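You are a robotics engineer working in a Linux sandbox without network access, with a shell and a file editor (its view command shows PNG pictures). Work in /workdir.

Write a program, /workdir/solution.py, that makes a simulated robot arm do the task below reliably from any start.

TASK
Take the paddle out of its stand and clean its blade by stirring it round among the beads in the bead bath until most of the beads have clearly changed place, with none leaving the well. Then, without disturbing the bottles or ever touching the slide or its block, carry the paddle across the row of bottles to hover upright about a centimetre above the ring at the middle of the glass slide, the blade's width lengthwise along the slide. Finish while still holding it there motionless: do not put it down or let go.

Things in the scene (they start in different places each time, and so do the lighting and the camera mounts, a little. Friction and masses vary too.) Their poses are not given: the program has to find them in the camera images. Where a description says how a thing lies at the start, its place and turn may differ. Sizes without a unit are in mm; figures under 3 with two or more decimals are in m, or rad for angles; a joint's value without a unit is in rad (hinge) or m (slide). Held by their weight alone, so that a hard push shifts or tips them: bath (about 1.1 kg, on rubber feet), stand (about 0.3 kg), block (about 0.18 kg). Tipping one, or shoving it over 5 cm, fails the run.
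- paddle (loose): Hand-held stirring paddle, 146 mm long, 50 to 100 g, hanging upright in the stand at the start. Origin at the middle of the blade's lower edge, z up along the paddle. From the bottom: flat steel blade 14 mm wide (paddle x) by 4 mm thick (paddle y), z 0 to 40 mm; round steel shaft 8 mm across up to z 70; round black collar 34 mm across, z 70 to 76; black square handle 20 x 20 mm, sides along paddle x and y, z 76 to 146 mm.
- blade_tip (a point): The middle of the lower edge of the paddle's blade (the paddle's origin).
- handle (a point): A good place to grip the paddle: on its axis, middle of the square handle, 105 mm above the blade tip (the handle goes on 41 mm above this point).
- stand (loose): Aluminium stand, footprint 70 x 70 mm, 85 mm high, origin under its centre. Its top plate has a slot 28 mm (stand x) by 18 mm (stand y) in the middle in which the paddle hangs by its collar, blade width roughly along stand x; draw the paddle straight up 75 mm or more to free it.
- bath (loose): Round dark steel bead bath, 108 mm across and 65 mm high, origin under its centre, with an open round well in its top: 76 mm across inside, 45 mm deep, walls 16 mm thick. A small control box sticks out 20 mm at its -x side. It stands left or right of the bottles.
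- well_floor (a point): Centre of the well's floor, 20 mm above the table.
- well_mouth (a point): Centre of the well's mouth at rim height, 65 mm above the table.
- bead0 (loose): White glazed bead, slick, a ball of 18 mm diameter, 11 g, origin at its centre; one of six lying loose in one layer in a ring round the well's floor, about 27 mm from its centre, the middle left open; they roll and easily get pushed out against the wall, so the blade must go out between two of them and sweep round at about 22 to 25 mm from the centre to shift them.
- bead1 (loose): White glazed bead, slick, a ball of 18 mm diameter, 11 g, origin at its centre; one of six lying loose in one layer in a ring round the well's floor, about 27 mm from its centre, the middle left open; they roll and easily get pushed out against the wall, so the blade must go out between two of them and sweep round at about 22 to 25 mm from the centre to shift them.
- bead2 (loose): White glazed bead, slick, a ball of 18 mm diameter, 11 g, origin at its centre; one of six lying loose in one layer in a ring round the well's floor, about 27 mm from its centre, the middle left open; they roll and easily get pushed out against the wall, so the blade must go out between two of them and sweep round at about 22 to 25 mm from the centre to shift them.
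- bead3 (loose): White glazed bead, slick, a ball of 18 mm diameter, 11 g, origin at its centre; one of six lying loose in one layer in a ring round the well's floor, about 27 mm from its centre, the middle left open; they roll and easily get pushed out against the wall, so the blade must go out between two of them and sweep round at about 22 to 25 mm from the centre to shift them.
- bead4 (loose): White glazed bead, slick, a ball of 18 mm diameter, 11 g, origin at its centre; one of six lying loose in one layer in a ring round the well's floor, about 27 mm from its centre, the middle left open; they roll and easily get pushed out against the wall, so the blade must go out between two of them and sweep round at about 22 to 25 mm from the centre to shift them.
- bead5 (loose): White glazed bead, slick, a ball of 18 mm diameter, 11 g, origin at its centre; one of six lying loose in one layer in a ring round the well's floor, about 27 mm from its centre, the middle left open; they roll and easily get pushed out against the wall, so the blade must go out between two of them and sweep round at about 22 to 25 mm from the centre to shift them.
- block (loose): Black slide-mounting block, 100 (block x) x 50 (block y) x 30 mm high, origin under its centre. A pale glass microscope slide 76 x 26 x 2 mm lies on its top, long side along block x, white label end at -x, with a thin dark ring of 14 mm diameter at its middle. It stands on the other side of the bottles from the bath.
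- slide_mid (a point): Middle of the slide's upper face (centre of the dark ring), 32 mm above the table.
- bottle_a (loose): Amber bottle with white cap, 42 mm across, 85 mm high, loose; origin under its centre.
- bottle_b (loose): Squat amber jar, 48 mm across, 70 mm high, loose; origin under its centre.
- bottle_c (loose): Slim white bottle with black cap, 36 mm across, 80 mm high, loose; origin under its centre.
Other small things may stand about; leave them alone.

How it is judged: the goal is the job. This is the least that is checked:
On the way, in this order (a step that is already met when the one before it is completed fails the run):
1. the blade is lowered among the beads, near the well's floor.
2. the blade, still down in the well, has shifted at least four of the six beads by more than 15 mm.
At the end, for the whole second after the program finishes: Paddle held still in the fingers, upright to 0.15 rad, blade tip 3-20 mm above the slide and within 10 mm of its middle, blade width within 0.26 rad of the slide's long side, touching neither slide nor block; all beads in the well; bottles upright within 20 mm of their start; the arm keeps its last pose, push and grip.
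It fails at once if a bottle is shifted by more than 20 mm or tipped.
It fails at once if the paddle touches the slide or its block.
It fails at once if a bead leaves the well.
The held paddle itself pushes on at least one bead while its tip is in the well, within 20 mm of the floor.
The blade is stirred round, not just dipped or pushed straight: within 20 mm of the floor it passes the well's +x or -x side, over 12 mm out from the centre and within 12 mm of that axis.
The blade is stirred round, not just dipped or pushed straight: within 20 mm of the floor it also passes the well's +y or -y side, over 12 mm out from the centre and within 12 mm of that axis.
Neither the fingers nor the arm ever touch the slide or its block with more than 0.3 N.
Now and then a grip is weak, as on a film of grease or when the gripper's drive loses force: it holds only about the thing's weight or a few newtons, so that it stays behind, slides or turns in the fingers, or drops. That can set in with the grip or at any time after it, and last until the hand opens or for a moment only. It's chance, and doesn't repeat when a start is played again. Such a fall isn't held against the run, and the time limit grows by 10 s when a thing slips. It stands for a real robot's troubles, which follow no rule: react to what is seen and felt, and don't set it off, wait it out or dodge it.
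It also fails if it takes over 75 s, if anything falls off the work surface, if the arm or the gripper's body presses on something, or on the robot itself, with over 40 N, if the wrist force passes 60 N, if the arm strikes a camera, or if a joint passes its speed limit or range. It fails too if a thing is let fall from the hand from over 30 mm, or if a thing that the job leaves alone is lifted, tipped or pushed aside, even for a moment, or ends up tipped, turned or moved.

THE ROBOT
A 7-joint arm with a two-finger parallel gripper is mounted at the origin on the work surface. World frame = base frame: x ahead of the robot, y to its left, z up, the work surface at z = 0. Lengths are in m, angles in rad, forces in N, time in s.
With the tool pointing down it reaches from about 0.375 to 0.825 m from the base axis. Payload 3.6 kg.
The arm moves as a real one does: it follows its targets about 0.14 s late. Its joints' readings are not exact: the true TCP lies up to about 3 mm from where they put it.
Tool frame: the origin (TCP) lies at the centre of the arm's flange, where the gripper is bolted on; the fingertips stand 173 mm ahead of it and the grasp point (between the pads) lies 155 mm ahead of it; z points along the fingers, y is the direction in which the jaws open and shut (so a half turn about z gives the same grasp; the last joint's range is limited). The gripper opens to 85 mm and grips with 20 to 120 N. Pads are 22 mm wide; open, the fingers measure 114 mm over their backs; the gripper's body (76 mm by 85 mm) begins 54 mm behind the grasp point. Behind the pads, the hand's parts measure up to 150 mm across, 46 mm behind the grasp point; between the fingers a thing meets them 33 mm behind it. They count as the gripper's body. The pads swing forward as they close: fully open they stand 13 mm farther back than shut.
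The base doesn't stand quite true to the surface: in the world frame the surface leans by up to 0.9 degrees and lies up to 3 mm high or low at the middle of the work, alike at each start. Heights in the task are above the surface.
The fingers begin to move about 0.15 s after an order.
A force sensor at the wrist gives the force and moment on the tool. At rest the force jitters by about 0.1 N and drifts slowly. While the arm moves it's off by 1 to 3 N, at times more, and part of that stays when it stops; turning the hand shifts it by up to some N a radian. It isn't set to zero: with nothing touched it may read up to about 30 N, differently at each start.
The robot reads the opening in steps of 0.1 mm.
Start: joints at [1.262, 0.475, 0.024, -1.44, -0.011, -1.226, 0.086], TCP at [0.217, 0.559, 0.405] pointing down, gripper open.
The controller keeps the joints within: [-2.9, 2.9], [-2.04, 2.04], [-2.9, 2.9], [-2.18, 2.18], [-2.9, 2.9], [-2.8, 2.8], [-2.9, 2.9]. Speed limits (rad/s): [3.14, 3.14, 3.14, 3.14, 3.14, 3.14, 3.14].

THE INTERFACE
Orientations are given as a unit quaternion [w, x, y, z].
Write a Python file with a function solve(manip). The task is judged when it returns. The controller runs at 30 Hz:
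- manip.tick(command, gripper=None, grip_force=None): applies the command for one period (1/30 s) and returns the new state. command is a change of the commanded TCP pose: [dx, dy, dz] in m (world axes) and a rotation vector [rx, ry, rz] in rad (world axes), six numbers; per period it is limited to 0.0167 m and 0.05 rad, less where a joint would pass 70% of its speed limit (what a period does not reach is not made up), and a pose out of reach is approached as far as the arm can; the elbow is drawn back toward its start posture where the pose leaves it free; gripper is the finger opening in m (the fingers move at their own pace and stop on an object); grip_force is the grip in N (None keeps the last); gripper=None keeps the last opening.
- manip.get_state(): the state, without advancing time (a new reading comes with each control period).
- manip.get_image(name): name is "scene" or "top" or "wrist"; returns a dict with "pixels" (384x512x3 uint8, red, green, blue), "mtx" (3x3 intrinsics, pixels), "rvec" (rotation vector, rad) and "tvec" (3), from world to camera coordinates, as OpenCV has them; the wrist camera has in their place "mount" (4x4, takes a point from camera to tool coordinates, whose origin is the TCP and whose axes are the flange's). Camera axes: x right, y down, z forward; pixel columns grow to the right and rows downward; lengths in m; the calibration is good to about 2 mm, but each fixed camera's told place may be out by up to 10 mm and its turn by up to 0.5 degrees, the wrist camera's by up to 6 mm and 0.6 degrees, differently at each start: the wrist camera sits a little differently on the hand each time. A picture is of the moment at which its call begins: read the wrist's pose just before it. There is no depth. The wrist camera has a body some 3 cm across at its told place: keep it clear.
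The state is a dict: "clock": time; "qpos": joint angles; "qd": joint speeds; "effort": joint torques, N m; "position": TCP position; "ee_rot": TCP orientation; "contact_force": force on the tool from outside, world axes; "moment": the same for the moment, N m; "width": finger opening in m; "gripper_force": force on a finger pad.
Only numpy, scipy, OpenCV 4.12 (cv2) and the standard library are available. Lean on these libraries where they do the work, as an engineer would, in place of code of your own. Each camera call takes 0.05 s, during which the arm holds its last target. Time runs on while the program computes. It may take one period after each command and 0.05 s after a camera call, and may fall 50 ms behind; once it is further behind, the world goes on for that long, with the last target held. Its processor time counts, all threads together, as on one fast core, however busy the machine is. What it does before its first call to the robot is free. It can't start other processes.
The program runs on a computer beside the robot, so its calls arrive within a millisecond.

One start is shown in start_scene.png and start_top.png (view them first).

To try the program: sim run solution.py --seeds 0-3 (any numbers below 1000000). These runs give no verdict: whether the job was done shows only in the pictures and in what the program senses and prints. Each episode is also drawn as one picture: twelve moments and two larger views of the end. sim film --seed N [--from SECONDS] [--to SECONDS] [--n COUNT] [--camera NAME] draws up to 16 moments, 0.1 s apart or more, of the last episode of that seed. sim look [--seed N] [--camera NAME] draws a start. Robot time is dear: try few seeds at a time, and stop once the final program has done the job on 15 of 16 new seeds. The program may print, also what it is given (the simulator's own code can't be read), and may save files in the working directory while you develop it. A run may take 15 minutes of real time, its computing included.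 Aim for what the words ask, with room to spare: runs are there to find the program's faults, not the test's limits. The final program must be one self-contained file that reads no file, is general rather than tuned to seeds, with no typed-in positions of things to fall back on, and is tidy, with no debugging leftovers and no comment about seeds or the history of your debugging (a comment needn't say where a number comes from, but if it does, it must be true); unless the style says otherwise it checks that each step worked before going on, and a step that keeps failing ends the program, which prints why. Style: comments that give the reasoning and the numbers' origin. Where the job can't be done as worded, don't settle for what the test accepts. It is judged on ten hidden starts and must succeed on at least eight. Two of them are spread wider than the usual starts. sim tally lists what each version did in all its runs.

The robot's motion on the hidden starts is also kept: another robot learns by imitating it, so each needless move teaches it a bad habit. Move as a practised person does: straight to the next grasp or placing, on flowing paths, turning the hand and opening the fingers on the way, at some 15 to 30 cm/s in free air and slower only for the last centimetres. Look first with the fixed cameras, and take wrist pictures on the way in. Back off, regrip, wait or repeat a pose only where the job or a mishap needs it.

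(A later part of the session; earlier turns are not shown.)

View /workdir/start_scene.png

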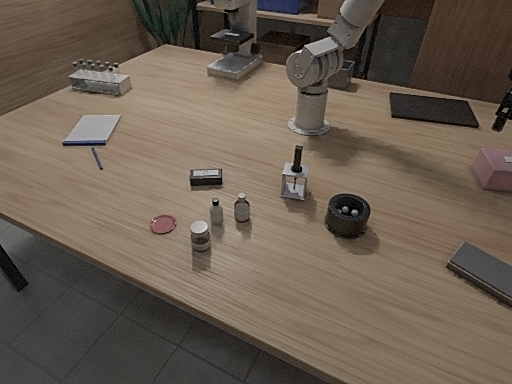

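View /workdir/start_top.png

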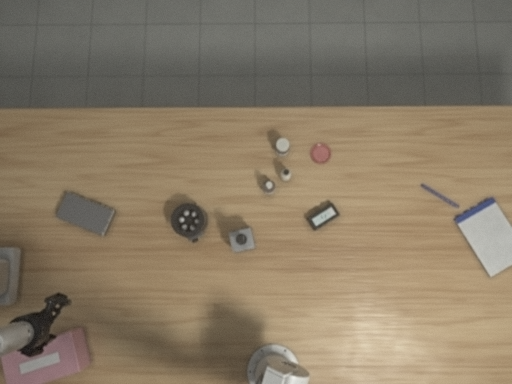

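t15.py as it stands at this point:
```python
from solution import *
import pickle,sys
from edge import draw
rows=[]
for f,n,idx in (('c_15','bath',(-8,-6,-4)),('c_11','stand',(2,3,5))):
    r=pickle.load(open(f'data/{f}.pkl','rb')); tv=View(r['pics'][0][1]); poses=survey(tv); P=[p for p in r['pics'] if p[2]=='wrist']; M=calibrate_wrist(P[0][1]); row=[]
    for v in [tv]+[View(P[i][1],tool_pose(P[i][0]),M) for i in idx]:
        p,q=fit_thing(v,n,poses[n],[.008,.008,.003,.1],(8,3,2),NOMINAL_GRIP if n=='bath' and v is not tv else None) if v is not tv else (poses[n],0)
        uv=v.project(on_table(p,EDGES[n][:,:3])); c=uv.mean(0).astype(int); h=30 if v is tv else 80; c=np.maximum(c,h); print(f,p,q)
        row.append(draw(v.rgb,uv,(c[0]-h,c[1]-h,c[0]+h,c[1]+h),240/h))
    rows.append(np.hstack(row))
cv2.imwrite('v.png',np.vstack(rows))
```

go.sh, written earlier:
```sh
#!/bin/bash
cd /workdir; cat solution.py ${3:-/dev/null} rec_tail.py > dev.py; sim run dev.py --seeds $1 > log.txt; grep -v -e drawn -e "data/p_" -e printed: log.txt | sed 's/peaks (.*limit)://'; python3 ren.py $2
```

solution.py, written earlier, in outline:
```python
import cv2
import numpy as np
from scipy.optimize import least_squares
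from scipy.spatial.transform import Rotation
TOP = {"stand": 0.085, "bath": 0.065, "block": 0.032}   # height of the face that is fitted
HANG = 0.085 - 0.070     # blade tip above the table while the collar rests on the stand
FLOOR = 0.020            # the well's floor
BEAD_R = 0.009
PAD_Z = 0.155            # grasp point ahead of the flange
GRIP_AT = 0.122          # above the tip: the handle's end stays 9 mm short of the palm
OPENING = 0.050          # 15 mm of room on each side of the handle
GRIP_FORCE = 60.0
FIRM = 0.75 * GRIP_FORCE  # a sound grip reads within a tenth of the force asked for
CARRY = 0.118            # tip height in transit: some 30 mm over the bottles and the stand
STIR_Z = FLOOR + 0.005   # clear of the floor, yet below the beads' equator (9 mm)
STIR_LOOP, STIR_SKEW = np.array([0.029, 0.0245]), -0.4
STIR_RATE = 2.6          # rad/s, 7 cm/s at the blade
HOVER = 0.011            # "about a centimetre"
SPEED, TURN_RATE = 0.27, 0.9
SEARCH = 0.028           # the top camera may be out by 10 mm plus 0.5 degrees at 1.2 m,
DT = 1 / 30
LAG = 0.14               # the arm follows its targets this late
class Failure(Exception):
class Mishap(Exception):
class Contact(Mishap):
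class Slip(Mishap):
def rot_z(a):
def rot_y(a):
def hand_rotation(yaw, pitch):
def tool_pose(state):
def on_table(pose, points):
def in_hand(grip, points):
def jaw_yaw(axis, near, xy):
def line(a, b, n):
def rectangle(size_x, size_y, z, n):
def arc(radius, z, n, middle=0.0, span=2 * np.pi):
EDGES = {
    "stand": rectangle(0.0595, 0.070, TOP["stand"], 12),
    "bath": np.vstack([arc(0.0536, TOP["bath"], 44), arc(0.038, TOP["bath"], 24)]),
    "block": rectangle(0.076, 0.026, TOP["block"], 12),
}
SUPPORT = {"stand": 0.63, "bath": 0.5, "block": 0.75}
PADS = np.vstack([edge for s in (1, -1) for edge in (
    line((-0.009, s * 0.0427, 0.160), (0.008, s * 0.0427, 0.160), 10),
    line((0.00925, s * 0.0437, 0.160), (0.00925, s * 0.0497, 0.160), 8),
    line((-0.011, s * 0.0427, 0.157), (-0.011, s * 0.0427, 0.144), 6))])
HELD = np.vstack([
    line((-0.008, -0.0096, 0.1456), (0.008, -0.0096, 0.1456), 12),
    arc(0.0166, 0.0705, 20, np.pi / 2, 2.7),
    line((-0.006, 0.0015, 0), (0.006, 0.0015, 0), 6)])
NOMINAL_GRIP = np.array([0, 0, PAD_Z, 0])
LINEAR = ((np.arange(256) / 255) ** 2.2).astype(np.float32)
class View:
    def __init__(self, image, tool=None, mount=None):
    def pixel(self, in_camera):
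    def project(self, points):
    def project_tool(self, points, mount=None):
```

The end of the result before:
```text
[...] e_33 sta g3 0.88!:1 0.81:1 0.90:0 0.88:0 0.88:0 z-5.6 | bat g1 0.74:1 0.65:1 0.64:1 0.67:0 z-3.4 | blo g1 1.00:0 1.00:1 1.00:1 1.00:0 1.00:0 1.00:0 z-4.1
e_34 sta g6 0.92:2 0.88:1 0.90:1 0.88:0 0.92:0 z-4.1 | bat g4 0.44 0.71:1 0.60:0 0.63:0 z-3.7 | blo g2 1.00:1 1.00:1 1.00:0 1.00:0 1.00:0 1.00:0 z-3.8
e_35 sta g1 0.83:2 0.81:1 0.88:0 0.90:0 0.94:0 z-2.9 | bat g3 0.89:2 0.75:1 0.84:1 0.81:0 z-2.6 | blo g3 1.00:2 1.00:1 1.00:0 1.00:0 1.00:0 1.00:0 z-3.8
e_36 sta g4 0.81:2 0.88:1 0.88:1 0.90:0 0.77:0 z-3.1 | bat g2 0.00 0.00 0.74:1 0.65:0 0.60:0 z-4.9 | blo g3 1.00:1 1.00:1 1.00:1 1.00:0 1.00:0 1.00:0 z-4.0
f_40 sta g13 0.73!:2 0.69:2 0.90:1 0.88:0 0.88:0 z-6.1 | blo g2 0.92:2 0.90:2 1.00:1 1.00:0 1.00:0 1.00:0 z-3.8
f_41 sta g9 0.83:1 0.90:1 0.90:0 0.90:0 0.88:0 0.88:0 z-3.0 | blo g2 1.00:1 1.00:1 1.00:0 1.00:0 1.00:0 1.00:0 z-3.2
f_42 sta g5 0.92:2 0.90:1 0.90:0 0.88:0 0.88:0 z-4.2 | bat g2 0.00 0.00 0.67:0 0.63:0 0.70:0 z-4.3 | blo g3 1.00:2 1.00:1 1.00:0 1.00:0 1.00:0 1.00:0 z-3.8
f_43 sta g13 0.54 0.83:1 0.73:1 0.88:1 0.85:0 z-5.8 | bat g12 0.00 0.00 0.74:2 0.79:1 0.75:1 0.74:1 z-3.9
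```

```bash
cd /workdir; cat > t15.py <<'E'
from solution import *
import pickle,sys
rows=[]
for f in ('d_26','d_32','d_11'):
    n='stand'; r=pickle.load(open(f'data/{f}.pkl','rb')); tv=View(r['pics'][0][1]); poses=survey(tv); P=[p for p in r['pics'] if p[2]=='wrist']; M=calibrate_wrist(P[0][1]); row=[]
    for v in [View(P[i][1],tool_pose(P[i][0]),M) for i in (2,3,4,5)]:
        p,q=fit_thing(v,n,poses[n],SEARCH)
        uv,nor=outline_of(lambda x,p:v.project(on_table(x,p)),p,EDGES[n]); fo,c=v.snap(uv,nor,2); d=((fo-uv)*nor).sum(1); c0=uv.mean(0).astype(int)-60; print(f,p*1e3,q,np.median(d.reshape(4,-1),1).round(1),np.median(c.reshape(4,-1),1).round(2))
        im=cv2.resize(v.rgb[c0[1]:c0[1]+120,c0[0]:c0[0]+120,::-1],None,fx=4,fy=4,interpolation=cv2.INTER_CUBIC)
        for u,a,b in zip(uv,d,c): cv2.circle(im,tuple(((u-c0+.5)*4).astype(int)),2,(255,0,0) if b<.12 else (0,0,255) if abs(a)>.8 else (0,255,0),-1)
        row.append(im)
    rows.append(np.hstack(row))
cv2.imwrite('v.png',np.vstack(rows))
E
python3 t15.py
```

View /workdir/v.png

```text
d_26 [469.64366547 111.31699431  -2.55750691 261.35978376] 0.5833333333333334 [0.3 0.7 0.3 0.4] [0.26 0.17 0.25 0.23]
d_26 [469.35375375 111.59714998  -1.11962142 256.84121637] 0.5833333333333334 [ 0.3  0.5 -0.5  0.1] [0.23 0.15 0.22 0.21]
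d_26 [469.09729278 109.16695794  -1.16942139 243.13345807] 0.5625 [0.1 0.1 0.7 0.1] [0.23 0.13 0.23 0.15]
d_26 [467.91828876 112.05627278  -1.31929998 238.40435339] 0.75 [-0.   0.3 -0.1  0.2] [0.26 0.16 0.35 0.2 ]
d_32 [ 546.69757804  -36.63703246    0.61181617 -289.41203682] 0.4166666666666667 [-0.1  0.1  0.  -0.1] [0.63 0.13 0.13 0.14]
d_32 [ 5.50921127e+02 -3.86333459e+01 -2.34629864e-01 -2.86308377e+02] 0.6041666666666666 [ 0.3  0.2  0.6 -0. ] [0.14 0.18 0.11 0.21]
d_32 [ 550.14101676  -38.13177336   -1.19772273 -264.16812431] 0.7708333333333334 [-0.   0.1  0.   0.3] [0.23 0.27 0.15 0.26]
d_32 [ 549.76463133  -37.90502611   -3.20665201 -266.79816022] 0.8958333333333334 [0.1 0.1 0.1 0.1] [0.67 0.46 0.4  0.23]
d_11 [ 4.33209279e+02 -9.01909001e+00 -2.91233709e-01 -4.60311803e+02] 0.75 [-0.2  0.2 -0.6  0.5] [0.31 0.39 0.71 0.17]
d_11 [ 4.33571245e+02 -9.87919754e+00 -3.61109317e-01 -4.44459838e+02] 0.7083333333333334 [-0.   0.1  0.1  0.4] [0.27 0.43 0.25 0.15]
d_11 [ 4.31185553e+02 -8.53078425e+00  2.79484961e-01 -4.64104102e+02] 0.7291666666666666 [-0.1  0.1 -0.2 -0.6] [0.31 0.69 0.47 0.58]
d_11 [ 431.51063483   -8.80991262   -4.73714647 -469.54643063] 0.7708333333333334 [0.2 0.  0.8 0.1] [0.43 0.7  0.57 0.22]
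```

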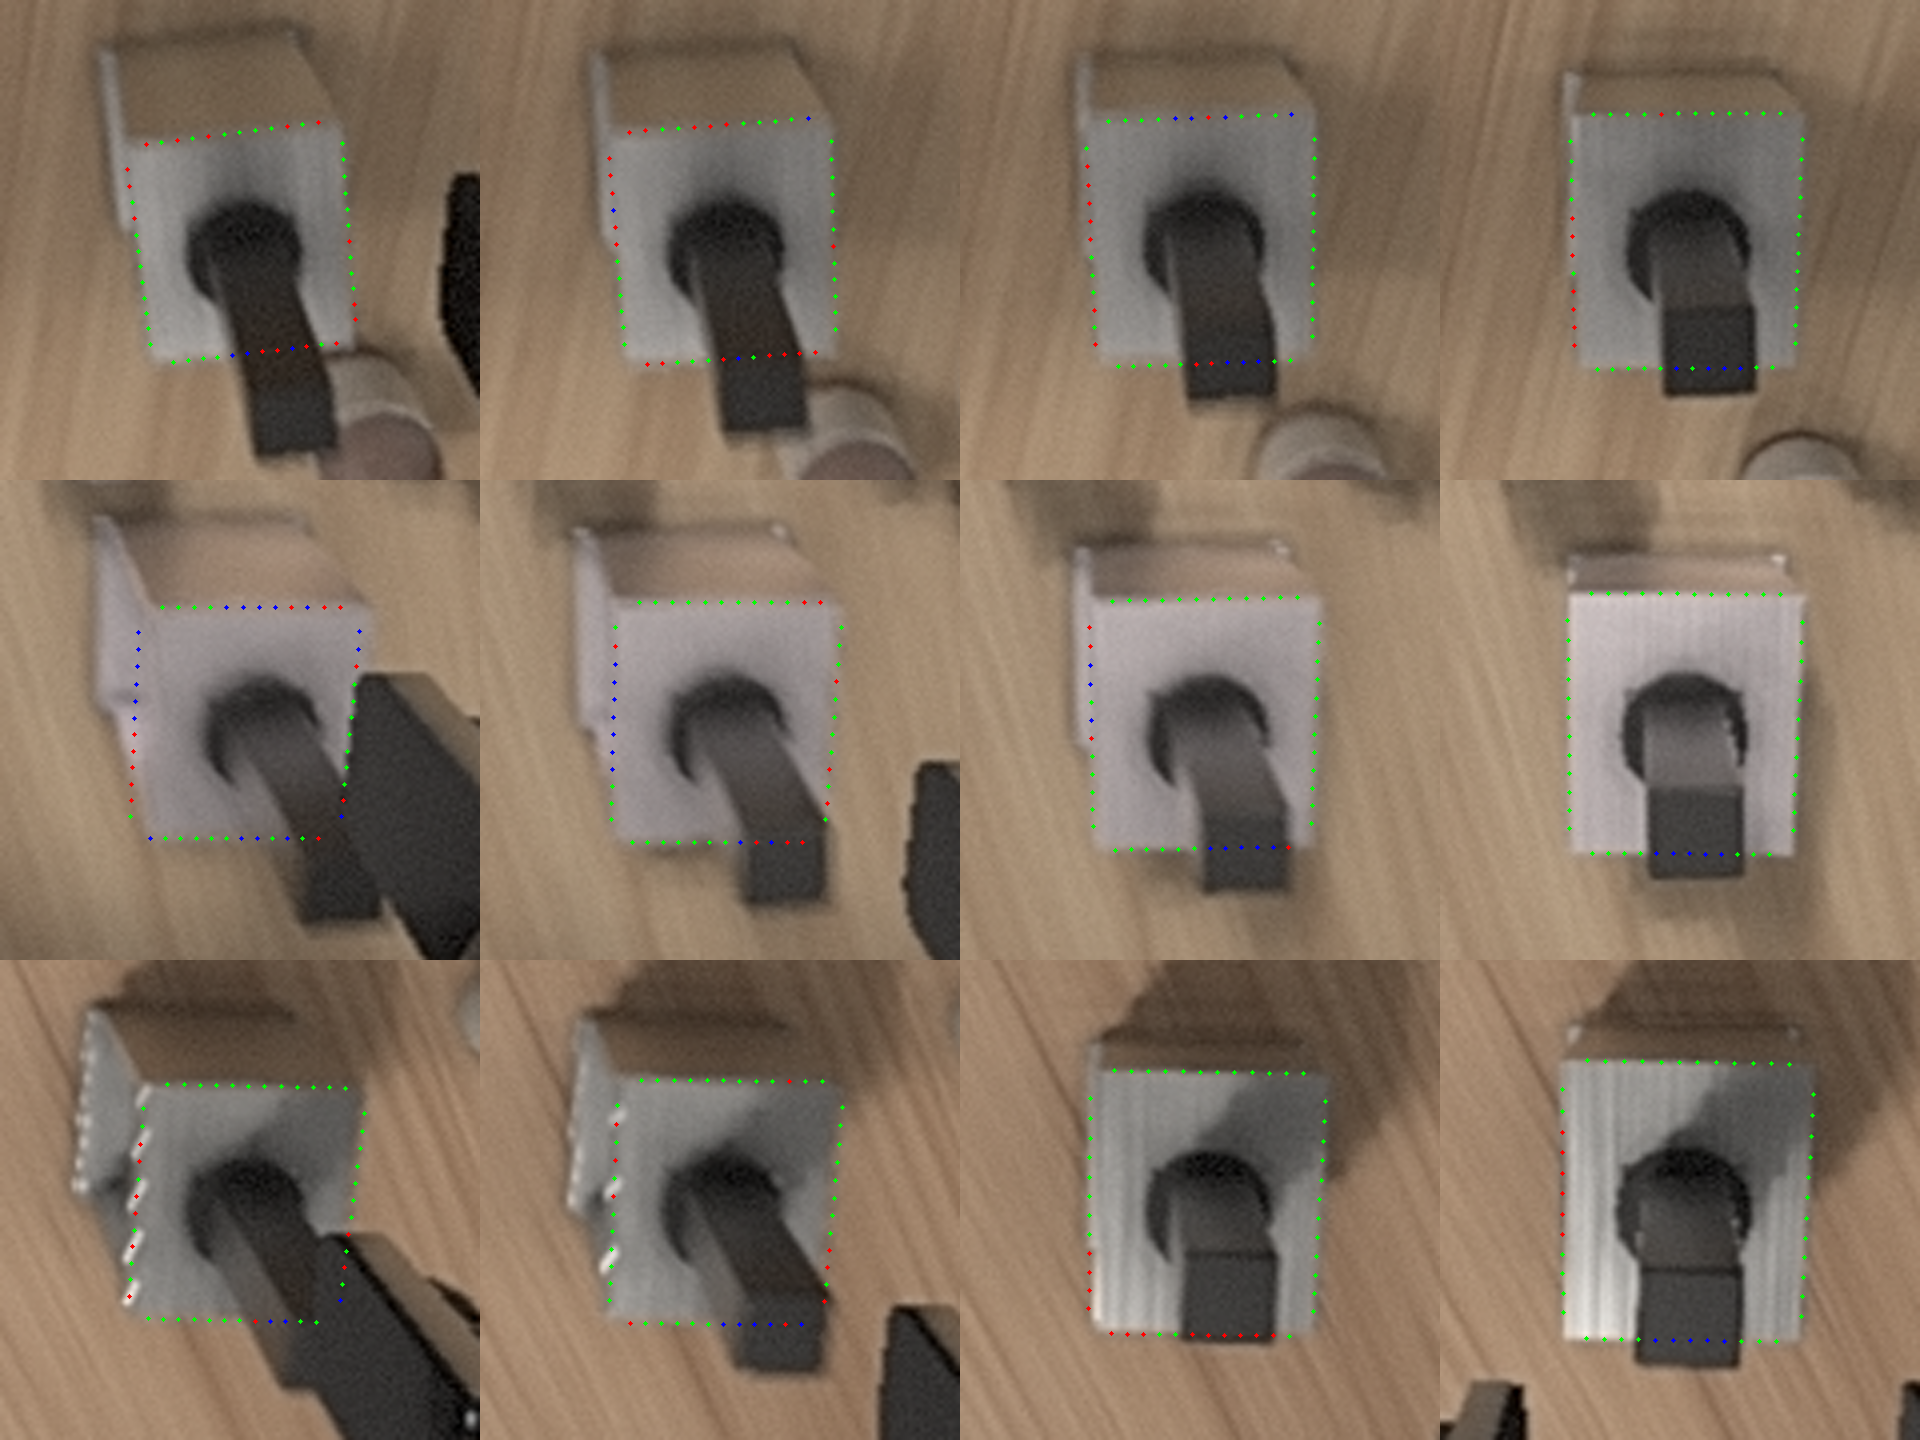

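```bash
cd /workdir; cat solution.py; awk 'length>100{print FILENAME": "FNR": "length}' solution.py
```

```bash
cd /workdir; sed "s/@@/stirslide/" inj_t.py > inj.py; ./go.sh 43 g inj.py; sed "s/@@/drop/" inj_t.py > inj.py; ./go.sh 44 g inj.py; grep drawn log.txt
```

```text
"""Take the paddle from its stand, stir the bead bath, and hover over the slide's ring.

The top camera finds stand, bath and block to a centimetre or two. On each approach the
wrist camera fits the thing's known edges to about a millimetre, and it also watches how
the paddle sits in the fingers. Motion is a sum of overlapping smooth strokes, so corners
are rounded and corrections blend in without a stop. Lengths in m, angles in rad.
"""
import cv2
import numpy as np
from scipy.optimize import least_squares
from scipy.spatial.transform import Rotation

cv2.setNumThreads(1)

# Sizes from the task description.
TOP = {"stand": 0.085, "bath": 0.065, "block": 0.032}   # height of the face that is fitted
HANG = 0.085 - 0.070     # blade tip above the table while the collar rests on the stand
FLOOR = 0.020            # the well's floor
BEAD_R = 0.009
PAD_Z = 0.155            # grasp point ahead of the flange

# Choices.
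GRIP_AT = 0.122          # above the tip: the handle's end stays 9 mm short of the palm
OPENING = 0.050          # 15 mm of room on each side of the handle
GRIP_FORCE = 60.0
FIRM = 0.75 * GRIP_FORCE  # a sound grip reads within a tenth of the force asked for
CARRY = 0.118            # tip height in transit: some 30 mm over the bottles and the stand
STIR_Z = FLOOR + 0.005   # clear of the floor, yet below the beads' equator (9 mm)
# The stirring loop is an ellipse. Where the blade points at the wall it is 25 mm out, as the task
# advises. Where the blade comes round to lie along the wall it must be on the beads' own track
# (38 - 9 mm), or its flat wedges them against the wall and shoves the bath; the wedge starts
# early, so the long axis is skewed ahead of that place. The blade's corner keeps 3 mm of room.
STIR_LOOP, STIR_SKEW = np.array([0.029, 0.0245]), -0.4
STIR_RATE = 2.6          # rad/s, 7 cm/s at the blade
HOVER = 0.011            # "about a centimetre"
SPEED, TURN_RATE = 0.27, 0.9
SEARCH = 0.028           # the top camera may be out by 10 mm plus 0.5 degrees at 1.2 m,
                         # and the fit to its coarse pixels by some 5 mm more
DT = 1 / 30
LAG = 0.14               # the arm follows its targets this late


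class Failure(Exception):
    """A step cannot be done; the program ends and says why."""


class Mishap(Exception):
    """Something went wrong that backing off and trying again may mend."""


class Contact(Mishap):
    """The wrist feels a push where none was expected."""


class Slip(Mishap):
    """The grip does not hold the paddle."""


# ---------------------------------------------------------------- geometry

def rot_z(a):
    c, s = np.cos(a), np.sin(a)
    return np.array([[c, -s, 0], [s, c, 0], [0, 0, 1]])


def rot_y(a):
    c, s = np.cos(a), np.sin(a)
    return np.array([[c, 0, s], [0, 1, 0], [-s, 0, c]])


def hand_rotation(yaw, pitch):
    return rot_z(yaw) @ rot_y(pitch) @ np.diag([1.0, -1.0, -1.0])


def tool_pose(state):
    pose = np.eye(4)
    pose[:3, :3] = Rotation.from_quat(state["ee_rot"], scalar_first=True).as_matrix()
    pose[:3, 3] = state["position"]
    return pose


def on_table(pose, points):
    """World points of an upright thing with pose (x, y, z, yaw)."""
    return points @ rot_z(pose[3]).T + pose[:3]


def in_hand(grip, points):
    """Tool-frame points of the held paddle, whose blade's width is along the jaws' travel.

    grip is (x, y, z, tilt): where the handle's GRIP_AT point is, and how far the paddle has
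    turned about the jaws' axis, the only turn that two flat pads allow.
    """
    axes = rot_y(grip[3]) @ np.array([[0, 1, 0], [1, 0, 0], [0, 0, -1]])
    return (points - [0, 0, GRIP_AT]) @ axes.T + grip[:3]


def jaw_yaw(axis, near, xy):
    """The hand yaw nearest to `near` that lays the jaws' travel along the direction `axis`.

    The last joint is central when the yaw equals the bearing from the base; 2.5 rad from
    there leaves 0.4 rad of its range spare.
    """
    yaws = axis + np.pi / 2 + np.pi * np.arange(-3, 3)
    yaws = yaws[abs(yaws - np.arctan2(xy[1], xy[0])) < 2.5]
    return yaws[np.argmin(abs(yaws - near))]


# Edge models are rows of (point, unit tangent) in the thing's own frame.

def line(a, b, n):
    a, b = np.array(a, float), np.array(b, float)
    points = a + np.linspace(0.1, 0.9, n)[:, None] * (b - a)
    return np.hstack([points, np.tile((b - a) / np.linalg.norm(b - a), (n, 1))])


def rectangle(size_x, size_y, z, n):
    corners = [(i * size_x / 2, j * size_y / 2, z) for i, j in ((1, 1), (-1, 1), (-1, -1), (1, -1))]
    return np.vstack([line(corners[k - 1], corners[k], n) for k in range(4)])


def arc(radius, z, n, middle=0.0, span=2 * np.pi):
    a = middle + span * ((np.arange(n) + 0.5) / n - 0.5)
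    c, s = np.cos(a), np.sin(a)
    return np.c_[radius * c, radius * s, np.full(n, z), -s, c, np.zeros(n)]


# Measured in wrist pictures: the stand's top plate is 59.5 mm along the slot and 70 mm across
# it, the bath's bevelled rim reads 53.6 mm in radius, and a pad's tip ends 9.25 mm toward the
# camera. The rest is from the task description (open pads: 85.4 mm apart, tips at 160 mm).
EDGES = {
    "stand": rectangle(0.0595, 0.070, TOP["stand"], 12),
    "bath": np.vstack([arc(0.0536, TOP["bath"], 44), arc(0.038, TOP["bath"], 24)]),
    "block": rectangle(0.076, 0.026, TOP["block"], 12),
}
# Share of a model's points that must find an edge. The handle hides part of the stand's plate,
# and the bath's inner rim is dark on dark.
SUPPORT = {"stand": 0.63, "bath": 0.5, "block": 0.75}
PADS = np.vstack([edge for s in (1, -1) for edge in (
    line((-0.009, s * 0.0427, 0.160), (0.008, s * 0.0427, 0.160), 10),
    line((0.00925, s * 0.0437, 0.160), (0.00925, s * 0.0497, 0.160), 8),
    line((-0.011, s * 0.0427, 0.157), (-0.011, s * 0.0427, 0.144), 6))])
# What the camera sees of the held paddle: the handle's end, the collar's front and the blade
# tip, each drawn in by the half millimetre that its bevel takes off the outline.
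HELD = np.vstack([
    line((-0.008, -0.0096, 0.1456), (0.008, -0.0096, 0.1456), 12),
    arc(0.0166, 0.0705, 20, np.pi / 2, 2.7),
    line((-0.006, 0.0015, 0), (0.006, 0.0015, 0), 6)])
NOMINAL_GRIP = np.array([0, 0, PAD_Z, 0])


# ---------------------------------------------------------------- seeing

# Edges are located in linear light: in the gamma-coded picture bright faces spread by 0.3 px,
# which would read as 3 mm of height.
LINEAR = ((np.arange(256) / 255) ** 2.2).astype(np.float32)


class View:
    """One picture and the pose it was taken from."""

    def __init__(self, image, tool=None, mount=None):
        self.rgb, self.mtx, self.tool, self.mount = image["pixels"], image["mtx"], tool, mount
        # Brightness, and red minus blue, which tells wood from grey metal that is as bright.
        self.light = cv2.transform(cv2.LUT(self.rgb, LINEAR),
                                   np.float32([[1 / 3, 1 / 3, 1 / 3], [0.8, 0, -0.8]]))
        if tool is None:
            self.rot = cv2.Rodrigues(np.asarray(image["rvec"], float))[0]
            self.eye = -self.rot.T @ image["tvec"]
        else:
            camera = tool @ mount
            self.rot, self.eye = camera[:3, :3].T, camera[:3, 3]

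    def pixel(self, in_camera):
        q = in_camera @ self.mtx.T
        return q[..., :2] / q[..., 2:]

    def project(self, points):
        return self.pixel((points - self.eye) @ self.rot.T)

    def project_tool(self, points, mount=None):
        mount = self.mount if mount is None else mount
        return self.pixel((points - mount[:3, 3]) @ mount[:3, :3])

    def plan(self, corner, size, z, cell):
        """The picture redrawn as a map of the level plane at height z."""
        plane = np.array([[cell, 0, corner[0]], [0, cell, corner[1]], [0, 0, z]])
        plane[:, 2] -= self.eye
        return cv2.warpPerspective(self.rgb, self.mtx @ self.rot @ plane, size,
                                   flags=cv2.INTER_LINEAR | cv2.WARP_INVERSE_MAP,
                                   borderMode=cv2.BORDER_REPLICATE)

    def sample(self, uv):
        uv = uv.astype(np.float32)
        return cv2.remap(self.light, uv[..., 0], uv[..., 1], cv2.INTER_LINEAR,
                         borderMode=cv2.BORDER_REPLICATE)

    def hidden(self, points, grip):
        """Which world points lie behind the shut fingers or the held paddle in this picture."""
        outline = np.vstack([arc(0.018, 0.070, 16)[:, :3], rectangle(0.018, 0.006, 0, 2)[:, :3]])
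        fingers = np.array([[0.011, -0.02, 0.173], [0.011, 0.02, 0.173],
                            [0.02, 0.08, 0.10], [0.02, -0.08, 0.10]])
        mask = np.zeros(self.rgb.shape[:2], np.uint8)
        mask[int(self.project_tool(np.array([0.011, 0, 0.135]))[1]):] = 1   # knuckles and body
        for part in (in_hand(grip, outline), fingers):
            cv2.fillConvexPoly(mask, cv2.convexHull(self.project_tool(part).astype(np.int32)), 1)
        uv = self.project(points).astype(np.float32).reshape(-1, points.shape[-2], 2)
        behind = cv2.remap(mask, uv[..., 0], uv[..., 1], cv2.INTER_NEAREST, borderValue=1)
        return behind.reshape(points.shape[:-1]) > 0

    def snap(self, uv, normal, reach):
        """The strongest edge within `reach` pixels along each normal, and its contrast."""
        steps = np.arange(-reach - 1, reach + 1.01, 0.5)
        rays = uv[:, None] + steps[:, None] * normal[:, None]
        along = (normal[:, ::-1] * [-1.5, 1.5])[:, None]
        profile = (self.sample(rays - along) + self.sample(rays) + self.sample(rays + along)) / 3
        contrast = np.linalg.norm(profile[:, 3:] - profile[:, :-3], axis=2)
        contrast /= profile[..., 0].mean(axis=1, keepdims=True) + 0.01
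        steps = (steps[3:] + steps[:-3]) / 2
        peak = 1 + np.argmax((contrast * np.exp(-0.5 * (steps / reach) ** 2))[:, 1:-1], axis=1)
        a, b, c = (contrast[np.arange(len(uv)), peak + k] for k in (-1, 0, 1))
        fraction = np.clip(0.5 * (a - c) / np.minimum(a - 2 * b + c, -1e-6), -1, 1)  # parabola
        return uv + (steps[peak] + 0.5 * fraction)[:, None] * normal, b

    def fit(self, project, edges, guess, spread, reaches):
        """Parameters x near `guess` that lay project(x, points) on the picture's edges.

        Also returns the support: the share of model points with an edge within 0.8 px.
        """
        guess, spread = np.array(guess, float), np.array(spread, float)
        points, shift = edges[:, :3], np.zeros(len(guess))
        for reach in reaches:
            uv, normal = outline_of(project, guess + shift * spread, edges)
            found, contrast = self.snap(uv, normal, reach)
            weight, scale = np.minimum(contrast / 0.3, 1), reach / 4

            def misses(s):
                return ((project(guess + s * spread, points) - found) * normal).sum(axis=1)

            def cost(s):   # Cauchy loss on the edges only, so stray ones cannot outvote the prior
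                r = misses(s)
                return np.r_[weight * scale * np.sign(r) * np.sqrt(np.log1p((r / scale) ** 2)), s]

            shift = least_squares(cost, shift, method="lm", ftol=1e-3,
                                  max_nfev=5 * (len(guess) + 1)).x
        return guess + shift * spread, np.mean((abs(misses(shift)) < 0.8) & (contrast > 0.12))

    def fit_on_table(self, edges, guess, spread, reaches):
        return self.fit(lambda x, p: self.project(on_table(x, p)), edges, guess, spread, reaches)


def outline_of(project, x, edges):
    """Pixels of a model's edge points, and the edges' unit normals in the picture."""
    uv = project(x, edges[:, :3])
    tangent = project(x, edges[:, :3] + 1e-4 * edges[:, 3:]) - uv
    return uv, tangent[..., ::-1] * [1, -1] / np.linalg.norm(tangent, axis=-1, keepdims=True)


def sketch(name, yaw, cell):
    """A thing from above as two maps: log brightness and warmth, both relative to the wood."""
    n = int({"bath": 0.068, "stand": 0.056, "block": 0.062}[name] / cell)
    x, y = np.meshgrid(*[np.arange(-n, n + 1) * cell] * 2)
    u, v = abs(x * np.cos(yaw) + y * np.sin(yaw)), abs(y * np.cos(yaw) - x * np.sin(yaw))
    r = np.hypot(x, y)
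    layers = {"bath": [(r < 0.054, -0.8), ((r > 0.018) & (r < 0.032), -0.4)],
              "stand": [((u < 0.033) & (v < 0.033), -0.1), (r < 0.017, -0.9)],
              "block": [((u < 0.050) & (v < 0.025), -0.9), ((u < 0.038) & (v < 0.013), 0.15)]}
    picture = np.full(x.shape + (2,), (0, 0.9), np.float32)
    for region, brightness in layers[name]:
        picture[region] = brightness, 0.25
    return cv2.GaussianBlur(picture, (0, 0), 0.8)


def tones(rgb):
    """Log brightness and warmth (log red over blue, which shadows hardly change)."""
    rgb = rgb.astype(np.float32) + 8
    return np.dstack([np.log(rgb @ np.ones(3, np.float32)), np.log(rgb[..., 0] / rgb[..., 2])])


def search(view, name, yaws):
    """The pose at which a thing's sketch best matches the table within the arm's reach ahead."""
    corner, cell = np.array([0.24, -0.60]), 0.004
    maps = tones(view.plan(corner, (165, 300), TOP[name], cell))
    wood = np.median(maps[::4, ::4], axis=(0, 1))
    maps = np.dstack([np.clip(maps[..., 0] - wood[0], -1, 0.2),
                      np.clip(maps[..., 1] / wood[1], 0.25, 0.9)])
    matches = []
    for yaw in yaws:
        template = sketch(name, yaw, cell)
        _, score, _, at = cv2.minMaxLoc(cv2.matchTemplate(maps, template, cv2.TM_CCOEFF_NORMED))
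        matches.append((score, np.r_[corner + (np.array(at) + len(template) // 2) * cell, 0, yaw]))
    score, pose = max(matches, key=lambda match: match[0])
    if score < 0.5:
        raise Failure(f"the top camera does not show the {name}")
    return pose


def slide_edges(view, name, edges, guess, within, yaws, cell):
    """The pose `within` that far of `guess` that puts most model points on an edge along them.

    Shadows mislead a sketch by a centimetre, too far for a local fit, so every shift is tried.
    """
    n, m = round((within + 0.058) / cell), round(within / cell)
    plan = view.plan(guess[:2] - n * cell, (2 * n + 1,) * 2, guess[2] + TOP[name], cell)
    maps = cv2.GaussianBlur(tones(plan) * np.float32([1, 2]), (0, 0), 0.8)
    slope_y, slope_x = np.gradient(maps, axis=(0, 1))
    best, pose = -1, guess
    for yaw in yaws:
        cells = np.rint(edges[:, :3] @ rot_z(yaw).T / cell).astype(int) + n
        votes = 0
        for (i, j, _), (tx, ty, _) in zip(cells, np.float32(edges[:, 3:] @ rot_z(yaw).T)):
            window = np.s_[j - m:j + m + 1, i - m:i + m + 1]
            across = abs(slope_x[window] * ty - slope_y[window] * tx)
            votes = votes + np.tanh((across[..., 0] + across[..., 1]) / 0.15)
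        _, score, _, at = cv2.minMaxLoc(votes)
        if score > best:
            best, pose = score, np.r_[guess[:2] + (np.array(at) - m) * cell, guess[2], yaw]
    return pose


def fit_thing(view, name, guess, within, grip=None):
    """Edge fit of stand, bath or slide, leaving out what the hand hides: pose and support."""
    edges, wrist = EDGES[name], view.tool is not None
< truncated lines 323-531 >
... job

class Job:
    def __init__(self, manip):
        self.arm = Arm(manip)
        self.poses = survey(View(manip.get_image("top")))
        self.mount = calibrate_wrist(manip.get_image("wrist"))
        self.sighted = set()     # things whose pose is from the wrist camera
        self.hanging = None      # the paddle's pose while it is in the stand
        self.grip = None         # its pose in the fingers while it is held
        self.slips = 0           # how often it has been seen to move in this grip
        self.firm_at = 0.0       # when the pads last pressed with full force
        self.trusted = True      # False while a grip known to be bad is being dealt with
        self.force_zero = self.force_limit = None
        self.stirred = False

    # -- sensing on the move

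    def wait(self, until):
        """Let the strokes play until the given time, minding the grip and the wrist force."""
        arm = self.arm
        while arm.now < until - DT / 2:
            arm.tick()
            if self.grip is not None and arm.state["width"] < 0.012:
                self.grip = None
                raise Slip("the paddle has left the fingers")
            if arm.state["gripper_force"] > FIRM or self.grip is None:
                self.firm_at = arm.now
            elif self.trusted and arm.now > self.firm_at + 0.4:
                raise Slip("the gripper has lost its force")
            push = np.linalg.norm(arm.state["contact_force"] - self.force_zero)
            if self.force_limit and push > self.force_limit:
                raise Contact(f"the wrist felt an unexpected {push:.0f} N")

    def guard(self, limit):
        self.force_zero, self.force_limit = self.arm.state["contact_force"].copy(), limit

    def look(self):
        """Take a wrist picture and, if the paddle is held, follow how it sits in the fingers.

        After a small slip the hand simply aims anew. A fresh grip is called for when the paddle
        keeps moving, leans far, or has slid so far that a third of the pads grip nothing.
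        """
        view = self.arm.picture(self.mount)
        grip = None if self.grip is None else sight_grip(view, self.grip)
        if grip is not None:
            _, _, slid, turned = grip - self.grip
            if abs(slid) < 0.002 and abs(turned) < 0.04:   # noise: average it
                self.grip = self.grip + (grip - self.grip) / 3
            else:
                self.grip, self.slips = grip, self.slips + 1
                print(f"the paddle slid {slid * 1e3:.0f} mm and turned {turned:.2f} rad in the fingers")
            if self.trusted and (self.slips > 2 or abs(grip[3]) > 0.2 or grip[2] > PAD_Z + 0.018):
                raise Slip("the grip does not hold")
        return view

    def locate(self, view, name, within=SEARCH):
        """Update a thing's pose from a wrist picture; False if it does not show well."""
        if name == "stand" and not self.sighted:   # only clear evidence overrules the top camera
            pose, support = fit_stand(view, self.poses[name], within, 0.15)
        else:
            pose, support = fit_thing(view, name, self.poses[name], within, self.grip)
        found = support > SUPPORT[name]
        if found:
            if not self.sighted:   # most of the top camera's error is common to all three things
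                error = pose[:3] - self.poses[name][:3]
                for other in self.poses.values():
                    other[:3] += error
            self.poses[name] = pose
            self.sighted.add(name)
        return found

    def tip(self):
        tool = tool_pose(self.arm.state)
        return tool[:3, :3] @ in_hand(self.grip, np.zeros(3)) + tool[:3, 3]

    # -- ways of moving

    def hand_for(self, tip, yaw):
        """The hand pose that puts the blade tip at `tip` with the paddle upright."""
        grip = NOMINAL_GRIP if self.grip is None else self.grip
        pitch = grip[3] if abs(grip[3]) > 0.04 else 0.0
        return np.r_[tip - hand_rotation(yaw, pitch) @ in_hand(grip, np.zeros(3)), yaw, pitch]

    def approach(self, name, aim, see):
        """Travel over a thing and come down to the hand pose aim(), refining it by see(view).

        The descent is two overlapping halves. The first ends clear of the thing and starts on
        the rough pose, before the level move is over; the second starts only once the thing has
        been seen and the hand is nearly over it. Returns the time at which it will end.
        """
        arm = self.arm
        arrival = arm.travel(aim())
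        while arm.now < arrival - 1.3 and self.grip is not None:
            self.wait(arm.now + 0.5)
            self.look()
        self.wait(arrival - 0.65)
        drop = aim()[Z] - arm.goal[Z]
        half = 0.5 + 4 * abs(drop)   # 0.9 s for each half of the usual 10 cm
        start, down, seen = arm.now, np.inf, False
        arm.stroke([Z], arm.goal[Z] + drop / 2, half)
        while arm.now < down - 0.45:
            next_look = arm.now + 0.225
            seen |= see(self.look())
            arm.travel(aim(), least=0.45)
            if down < np.inf:
                arm.stroke([Z], aim()[Z], 0.45)
            self.wait(next_look)
            left = arm.goal - arm.pose
            over = np.hypot(left[X], left[Y]) < 0.02 and abs(left[[YAW, PITCH]]).max() < 0.1
            if down == np.inf and seen and over and arm.now > start + 0.4 * half:
                down = arm.stroke([Z], aim()[Z], half)
            if not seen and arm.now > start + 2:
                raise Mishap(f"the wrist camera cannot make out the {name}")
        return down

    def rise(self, clear):
        """Start up to carrying height; return once the tip's target is above height `clear`."""
        arm = self.arm
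        table = np.mean([self.poses[name][2] for name in self.sighted])
        height = self.hand_for(np.array([0, 0, table + CARRY]), 0)[Z]
        arm.stroke([Z], height, 0.95)
        next_look = arm.now + 0.3
        while arm.pose[Z] < height - (CARRY - clear):
            self.wait(arm.now + DT)
            if arm.now > next_look:
                self.look()
                next_look = arm.now + 0.2

    def settle(self):
        """Wait, 0.6 s at most, until the blade tip moves at under 5 mm/s."""
        for _ in range(6):
            before = self.tip()
            self.wait(self.arm.now + 0.1)
            if np.linalg.norm(self.tip() - before) < 0.0005:
                return

    # -- the steps

    def take(self):
        """Grip the handle and draw the paddle out of the stand."""
        arm = self.arm

        def see(view):
            if not self.locate(view, "stand"):
                return False
            paddle = sight_hanging(view, self.poses["stand"])
            if paddle is not None:
                self.hanging = paddle
                arm.opening = OPENING   # only now, as narrowed fingers hide the view ahead
            return paddle is not None

        def aim():
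            paddle = self.poses["stand"] + [0, 0, HANG, 0] if self.hanging is None else self.hanging
            return self.hand_for(paddle[:3], jaw_yaw(paddle[3], arm.goal[YAW], paddle))

        self.guard(20)
        down = self.approach("paddle in its stand", aim, see)
        self.wait(down - 0.1)    # the fingers take 0.35 s to arrive, longer than the arm lags
        self.guard(30)           # closing pads swing forward and press the collar on the stand
        arm.opening = 0.0
        while arm.state["width"] > 0.030 and arm.now < down + 0.7:
            self.wait(arm.now + DT)
        arm.anchor()             # the last moment at rest and free of contact
        while arm.state["gripper_force"] < FIRM and arm.now < down + 0.7:
            self.wait(arm.now + DT)
        if arm.state["gripper_force"] < FIRM or not 0.015 < arm.state["width"] < 0.024:
            raise Slip("the fingers did not close firmly on the 20 mm handle")
        # The paddle still hangs upright, so this picture can refine all four numbers of the grip.
        view = arm.picture(self.mount)
        x, _, z = (self.hanging[:3] + [0, 0, GRIP_AT] - view.tool[:3, 3]) @ view.tool[:3, :3]
        grip, support = fit_grip(view, [x, 0, z, 0], [0.001, 0.001, 0.001, 0.007], (5, 3, 2))
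        self.grip = grip if support > 0.6 else np.array([x, 0, z, 0])
        self.trusted, self.slips = True, 0
        self.rise(TOP["stand"] + 0.005)

    def stir(self):
        """Dip in the open middle, go out between two beads and sweep them round."""
        arm = self.arm
        block = self.poses["block"]
        yaw = (arm.goal[YAW] + jaw_yaw(block[3], arm.goal[YAW], block)) / 2   # half the turn due
        sites = np.zeros((0, 2))

        def aim():
            return self.hand_for(self.poses["bath"][:3] + [0, 0, STIR_Z], yaw)

        def see(view):
            nonlocal sites
            if not self.locate(view, "bath"):
                return False
            beads, _ = find_beads(view, self.poses["bath"], self.grip)
            if len(beads) >= len(sites):
                sites = beads
            return len(sites) >= 3

        self.guard(20)
        down = self.approach("bath and its beads", aim, see)
        # Leave the middle by the gap that the blade meets most nearly edge-on.
        angles = np.sort(np.arctan2(sites[:, 1], sites[:, 0])) - yaw
        widths = np.diff(angles, append=angles[0] + 2 * np.pi)
        gaps = angles + np.minimum(widths, 1.2) / 2   # a wider gap may hold an unseen bead
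        arm.goal[ANGLE] = gaps[np.argmin(abs(np.cos(gaps)))] - STIR_SKEW
        self.wait(down - 0.15)
        self.wait(arm.stroke([OUT], 1.0, 0.55) - 0.25)

        # One and a half turns leave the train of beads well away from where they began.
        moved, ramp = np.zeros(len(sites), bool), 0.35
        for sweep in (3 * np.pi, 2 * np.pi, 2 * np.pi):
            end = arm.stroke([ANGLE], arm.goal[ANGLE] + sweep, sweep / STIR_RATE + ramp, ramp)
            while arm.now < end - ramp - 0.25:
                self.wait(arm.now + 0.17)
                view = self.look()
                self.locate(view, "bath", within=0)
                if abs(aim() - arm.goal[POSE]).max() > 0.002:   # a nudged bath or a slip
                    arm.stroke(POSE, aim(), 0.4)
                moved |= empty_sites(view, self.poses["bath"], sites, self.grip)
            self.wait(end - ramp)
            # The hand hides half the ring. But the beads run in single file, so three that have
            # been swept out of their places have driven the others on before them.
            print(f"{moved.sum()} beads seen to have left their places")
            if moved.sum() >= 3:
                break
        else:
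            raise Failure("the beads do not change place")
        self.stirred = True
        self.wait(arm.stroke([OUT], 0.0, 0.7) - 0.5)   # ease off the beads before rising
        self.rise(TOP["bath"] + 0.015)

    def hover(self):
        """Carry the paddle over the bottles and hold it above the ring."""
        arm = self.arm

        def aim():
            block = self.poses["block"]
            return self.hand_for(block[:3] + [0, 0, TOP["block"] + HOVER],
                                 jaw_yaw(block[3], arm.goal[YAW], block))

        self.guard(20)
        down = self.approach("slide", aim, lambda view: self.locate(view, "block"))
        for _ in range(3):
            self.wait(down + LAG)
            self.settle()
            self.locate(self.look(), "block")
            off = self.tip() - self.poses["block"][:3] - [0, 0, TOP["block"]]
            firm = arm.state["gripper_force"] > FIRM
            if np.hypot(*off[:2]) < 0.004 and abs(off[2] - HOVER) < 0.003 and firm:
                print(f"holding the blade {off[2] * 1e3:.1f} mm above the slide, "
                      f"{np.hypot(*off[:2]) * 1e3:.1f} mm from the ring's centre")
                return
            arm.anchor()
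            down = arm.stroke(POSE, aim(), 0.5)
        raise Failure("the blade does not settle over the ring")

    # -- mishaps

    def over_stand(self, point, within):
        return np.linalg.norm(point[:2] - self.poses["stand"][:2]) < within

    def put_back(self):
        """Hang the paddle in the stand again, the one place where it can be gripped afresh."""
        arm = self.arm

        def aim():
            stand = self.poses["stand"]
            return self.hand_for(stand[:3] + [0, 0, HANG + 0.002],
                                 jaw_yaw(stand[3], arm.goal[YAW], stand))

        def in_slot():
            return self.over_stand(self.tip(), 0.015) and self.tip()[2] < TOP["stand"] - 0.020

        if not in_slot():   # the slot leaves 5 mm of play, so arrive before going down
            self.rise(CARRY - 0.015)
            arrival = arm.travel(aim())
            while arm.now < arrival:
                self.wait(arm.now + 0.3)
                self.look()
        self.guard(8)
        try:   # the stand's place is known; these pictures are for the grip
            self.wait(self.approach("stand", aim, lambda view: True) + LAG)
        except Contact:
            if not (in_slot() and self.tip()[2] < HANG + 0.015):   # else the collar has landed
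                raise
            arm.halt(gently=False)
        self.grip = None

    def let_go(self):
        """Open the fingers and back off far enough for the camera to see the handle."""
        arm = self.arm
        arm.opening, self.force_limit = OPENING, None
        self.wait(arm.now + 0.25)
        height = self.hand_for(self.poses["stand"][:3] + [0, 0, HANG + 0.055], 0)[Z]
        self.wait(arm.stroke([Z], max(height, arm.goal[Z]), 0.6) - 0.1)

    def recover(self, mishap):
        """Get back to where the unfinished step can be begun again."""
        self.arm.halt(gently=isinstance(mishap, Slip))
        self.force_limit = None
        if isinstance(mishap, Slip):
            self.trusted = False
        if self.grip is not None and self.trusted:
            return self.rise(CARRY - 0.015)
        if self.grip is not None:
            self.put_back()
        elif isinstance(mishap, Slip) and not self.over_stand(self.arm.pose, 0.06):
            raise Failure("the paddle has fallen away from its stand, where it cannot be picked up")
        self.let_go()

    def run(self):
        mishap = None
        for _ in range(6):
            try:
                if mishap:
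                    self.recover(mishap)
                if self.grip is None:
                    self.take()
                if not self.stirred:
                    self.stir()
                return self.hover()
            except Mishap as error:
                mishap = error
                print(f"{mishap} at {self.arm.state['clock']:.1f} s")
        raise Failure(f"too many mishaps, the last being that {mishap}")


def solve(manip):
    try:
        Job(manip).run()
    except Failure as reason:
        print(f"stopped: {reason}")
solution.py: 382: 102
solution.py: 582: 104
```

```text
seed 43: ran (18.8 s, 0.07 s of it while the program computed)
   {'wrist_N': 14.7, 'joint_speed': 0.32}
    the paddle slid 5 mm and turned 0.01 rad in the fingers
    4 beads seen to have left their places
    holding the blade 10.1 mm above the slide, 0.4 mm from the ring's centre
1 run
seed 44: ran (14.31 s, 0.06 s of it while the program computed)
   {'wrist_N': 12.31, 'joint_speed': 0.21}
    4 beads seen to have left their places
    the gripper has lost its force at 12.6 s
    the paddle has left the fingers at 12.9 s
    stopped: the paddle has fallen away from its stand, where it cannot be picked up
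1 run
seed 44 drawn, picture: /workdir/pics/film_72_44.png
```

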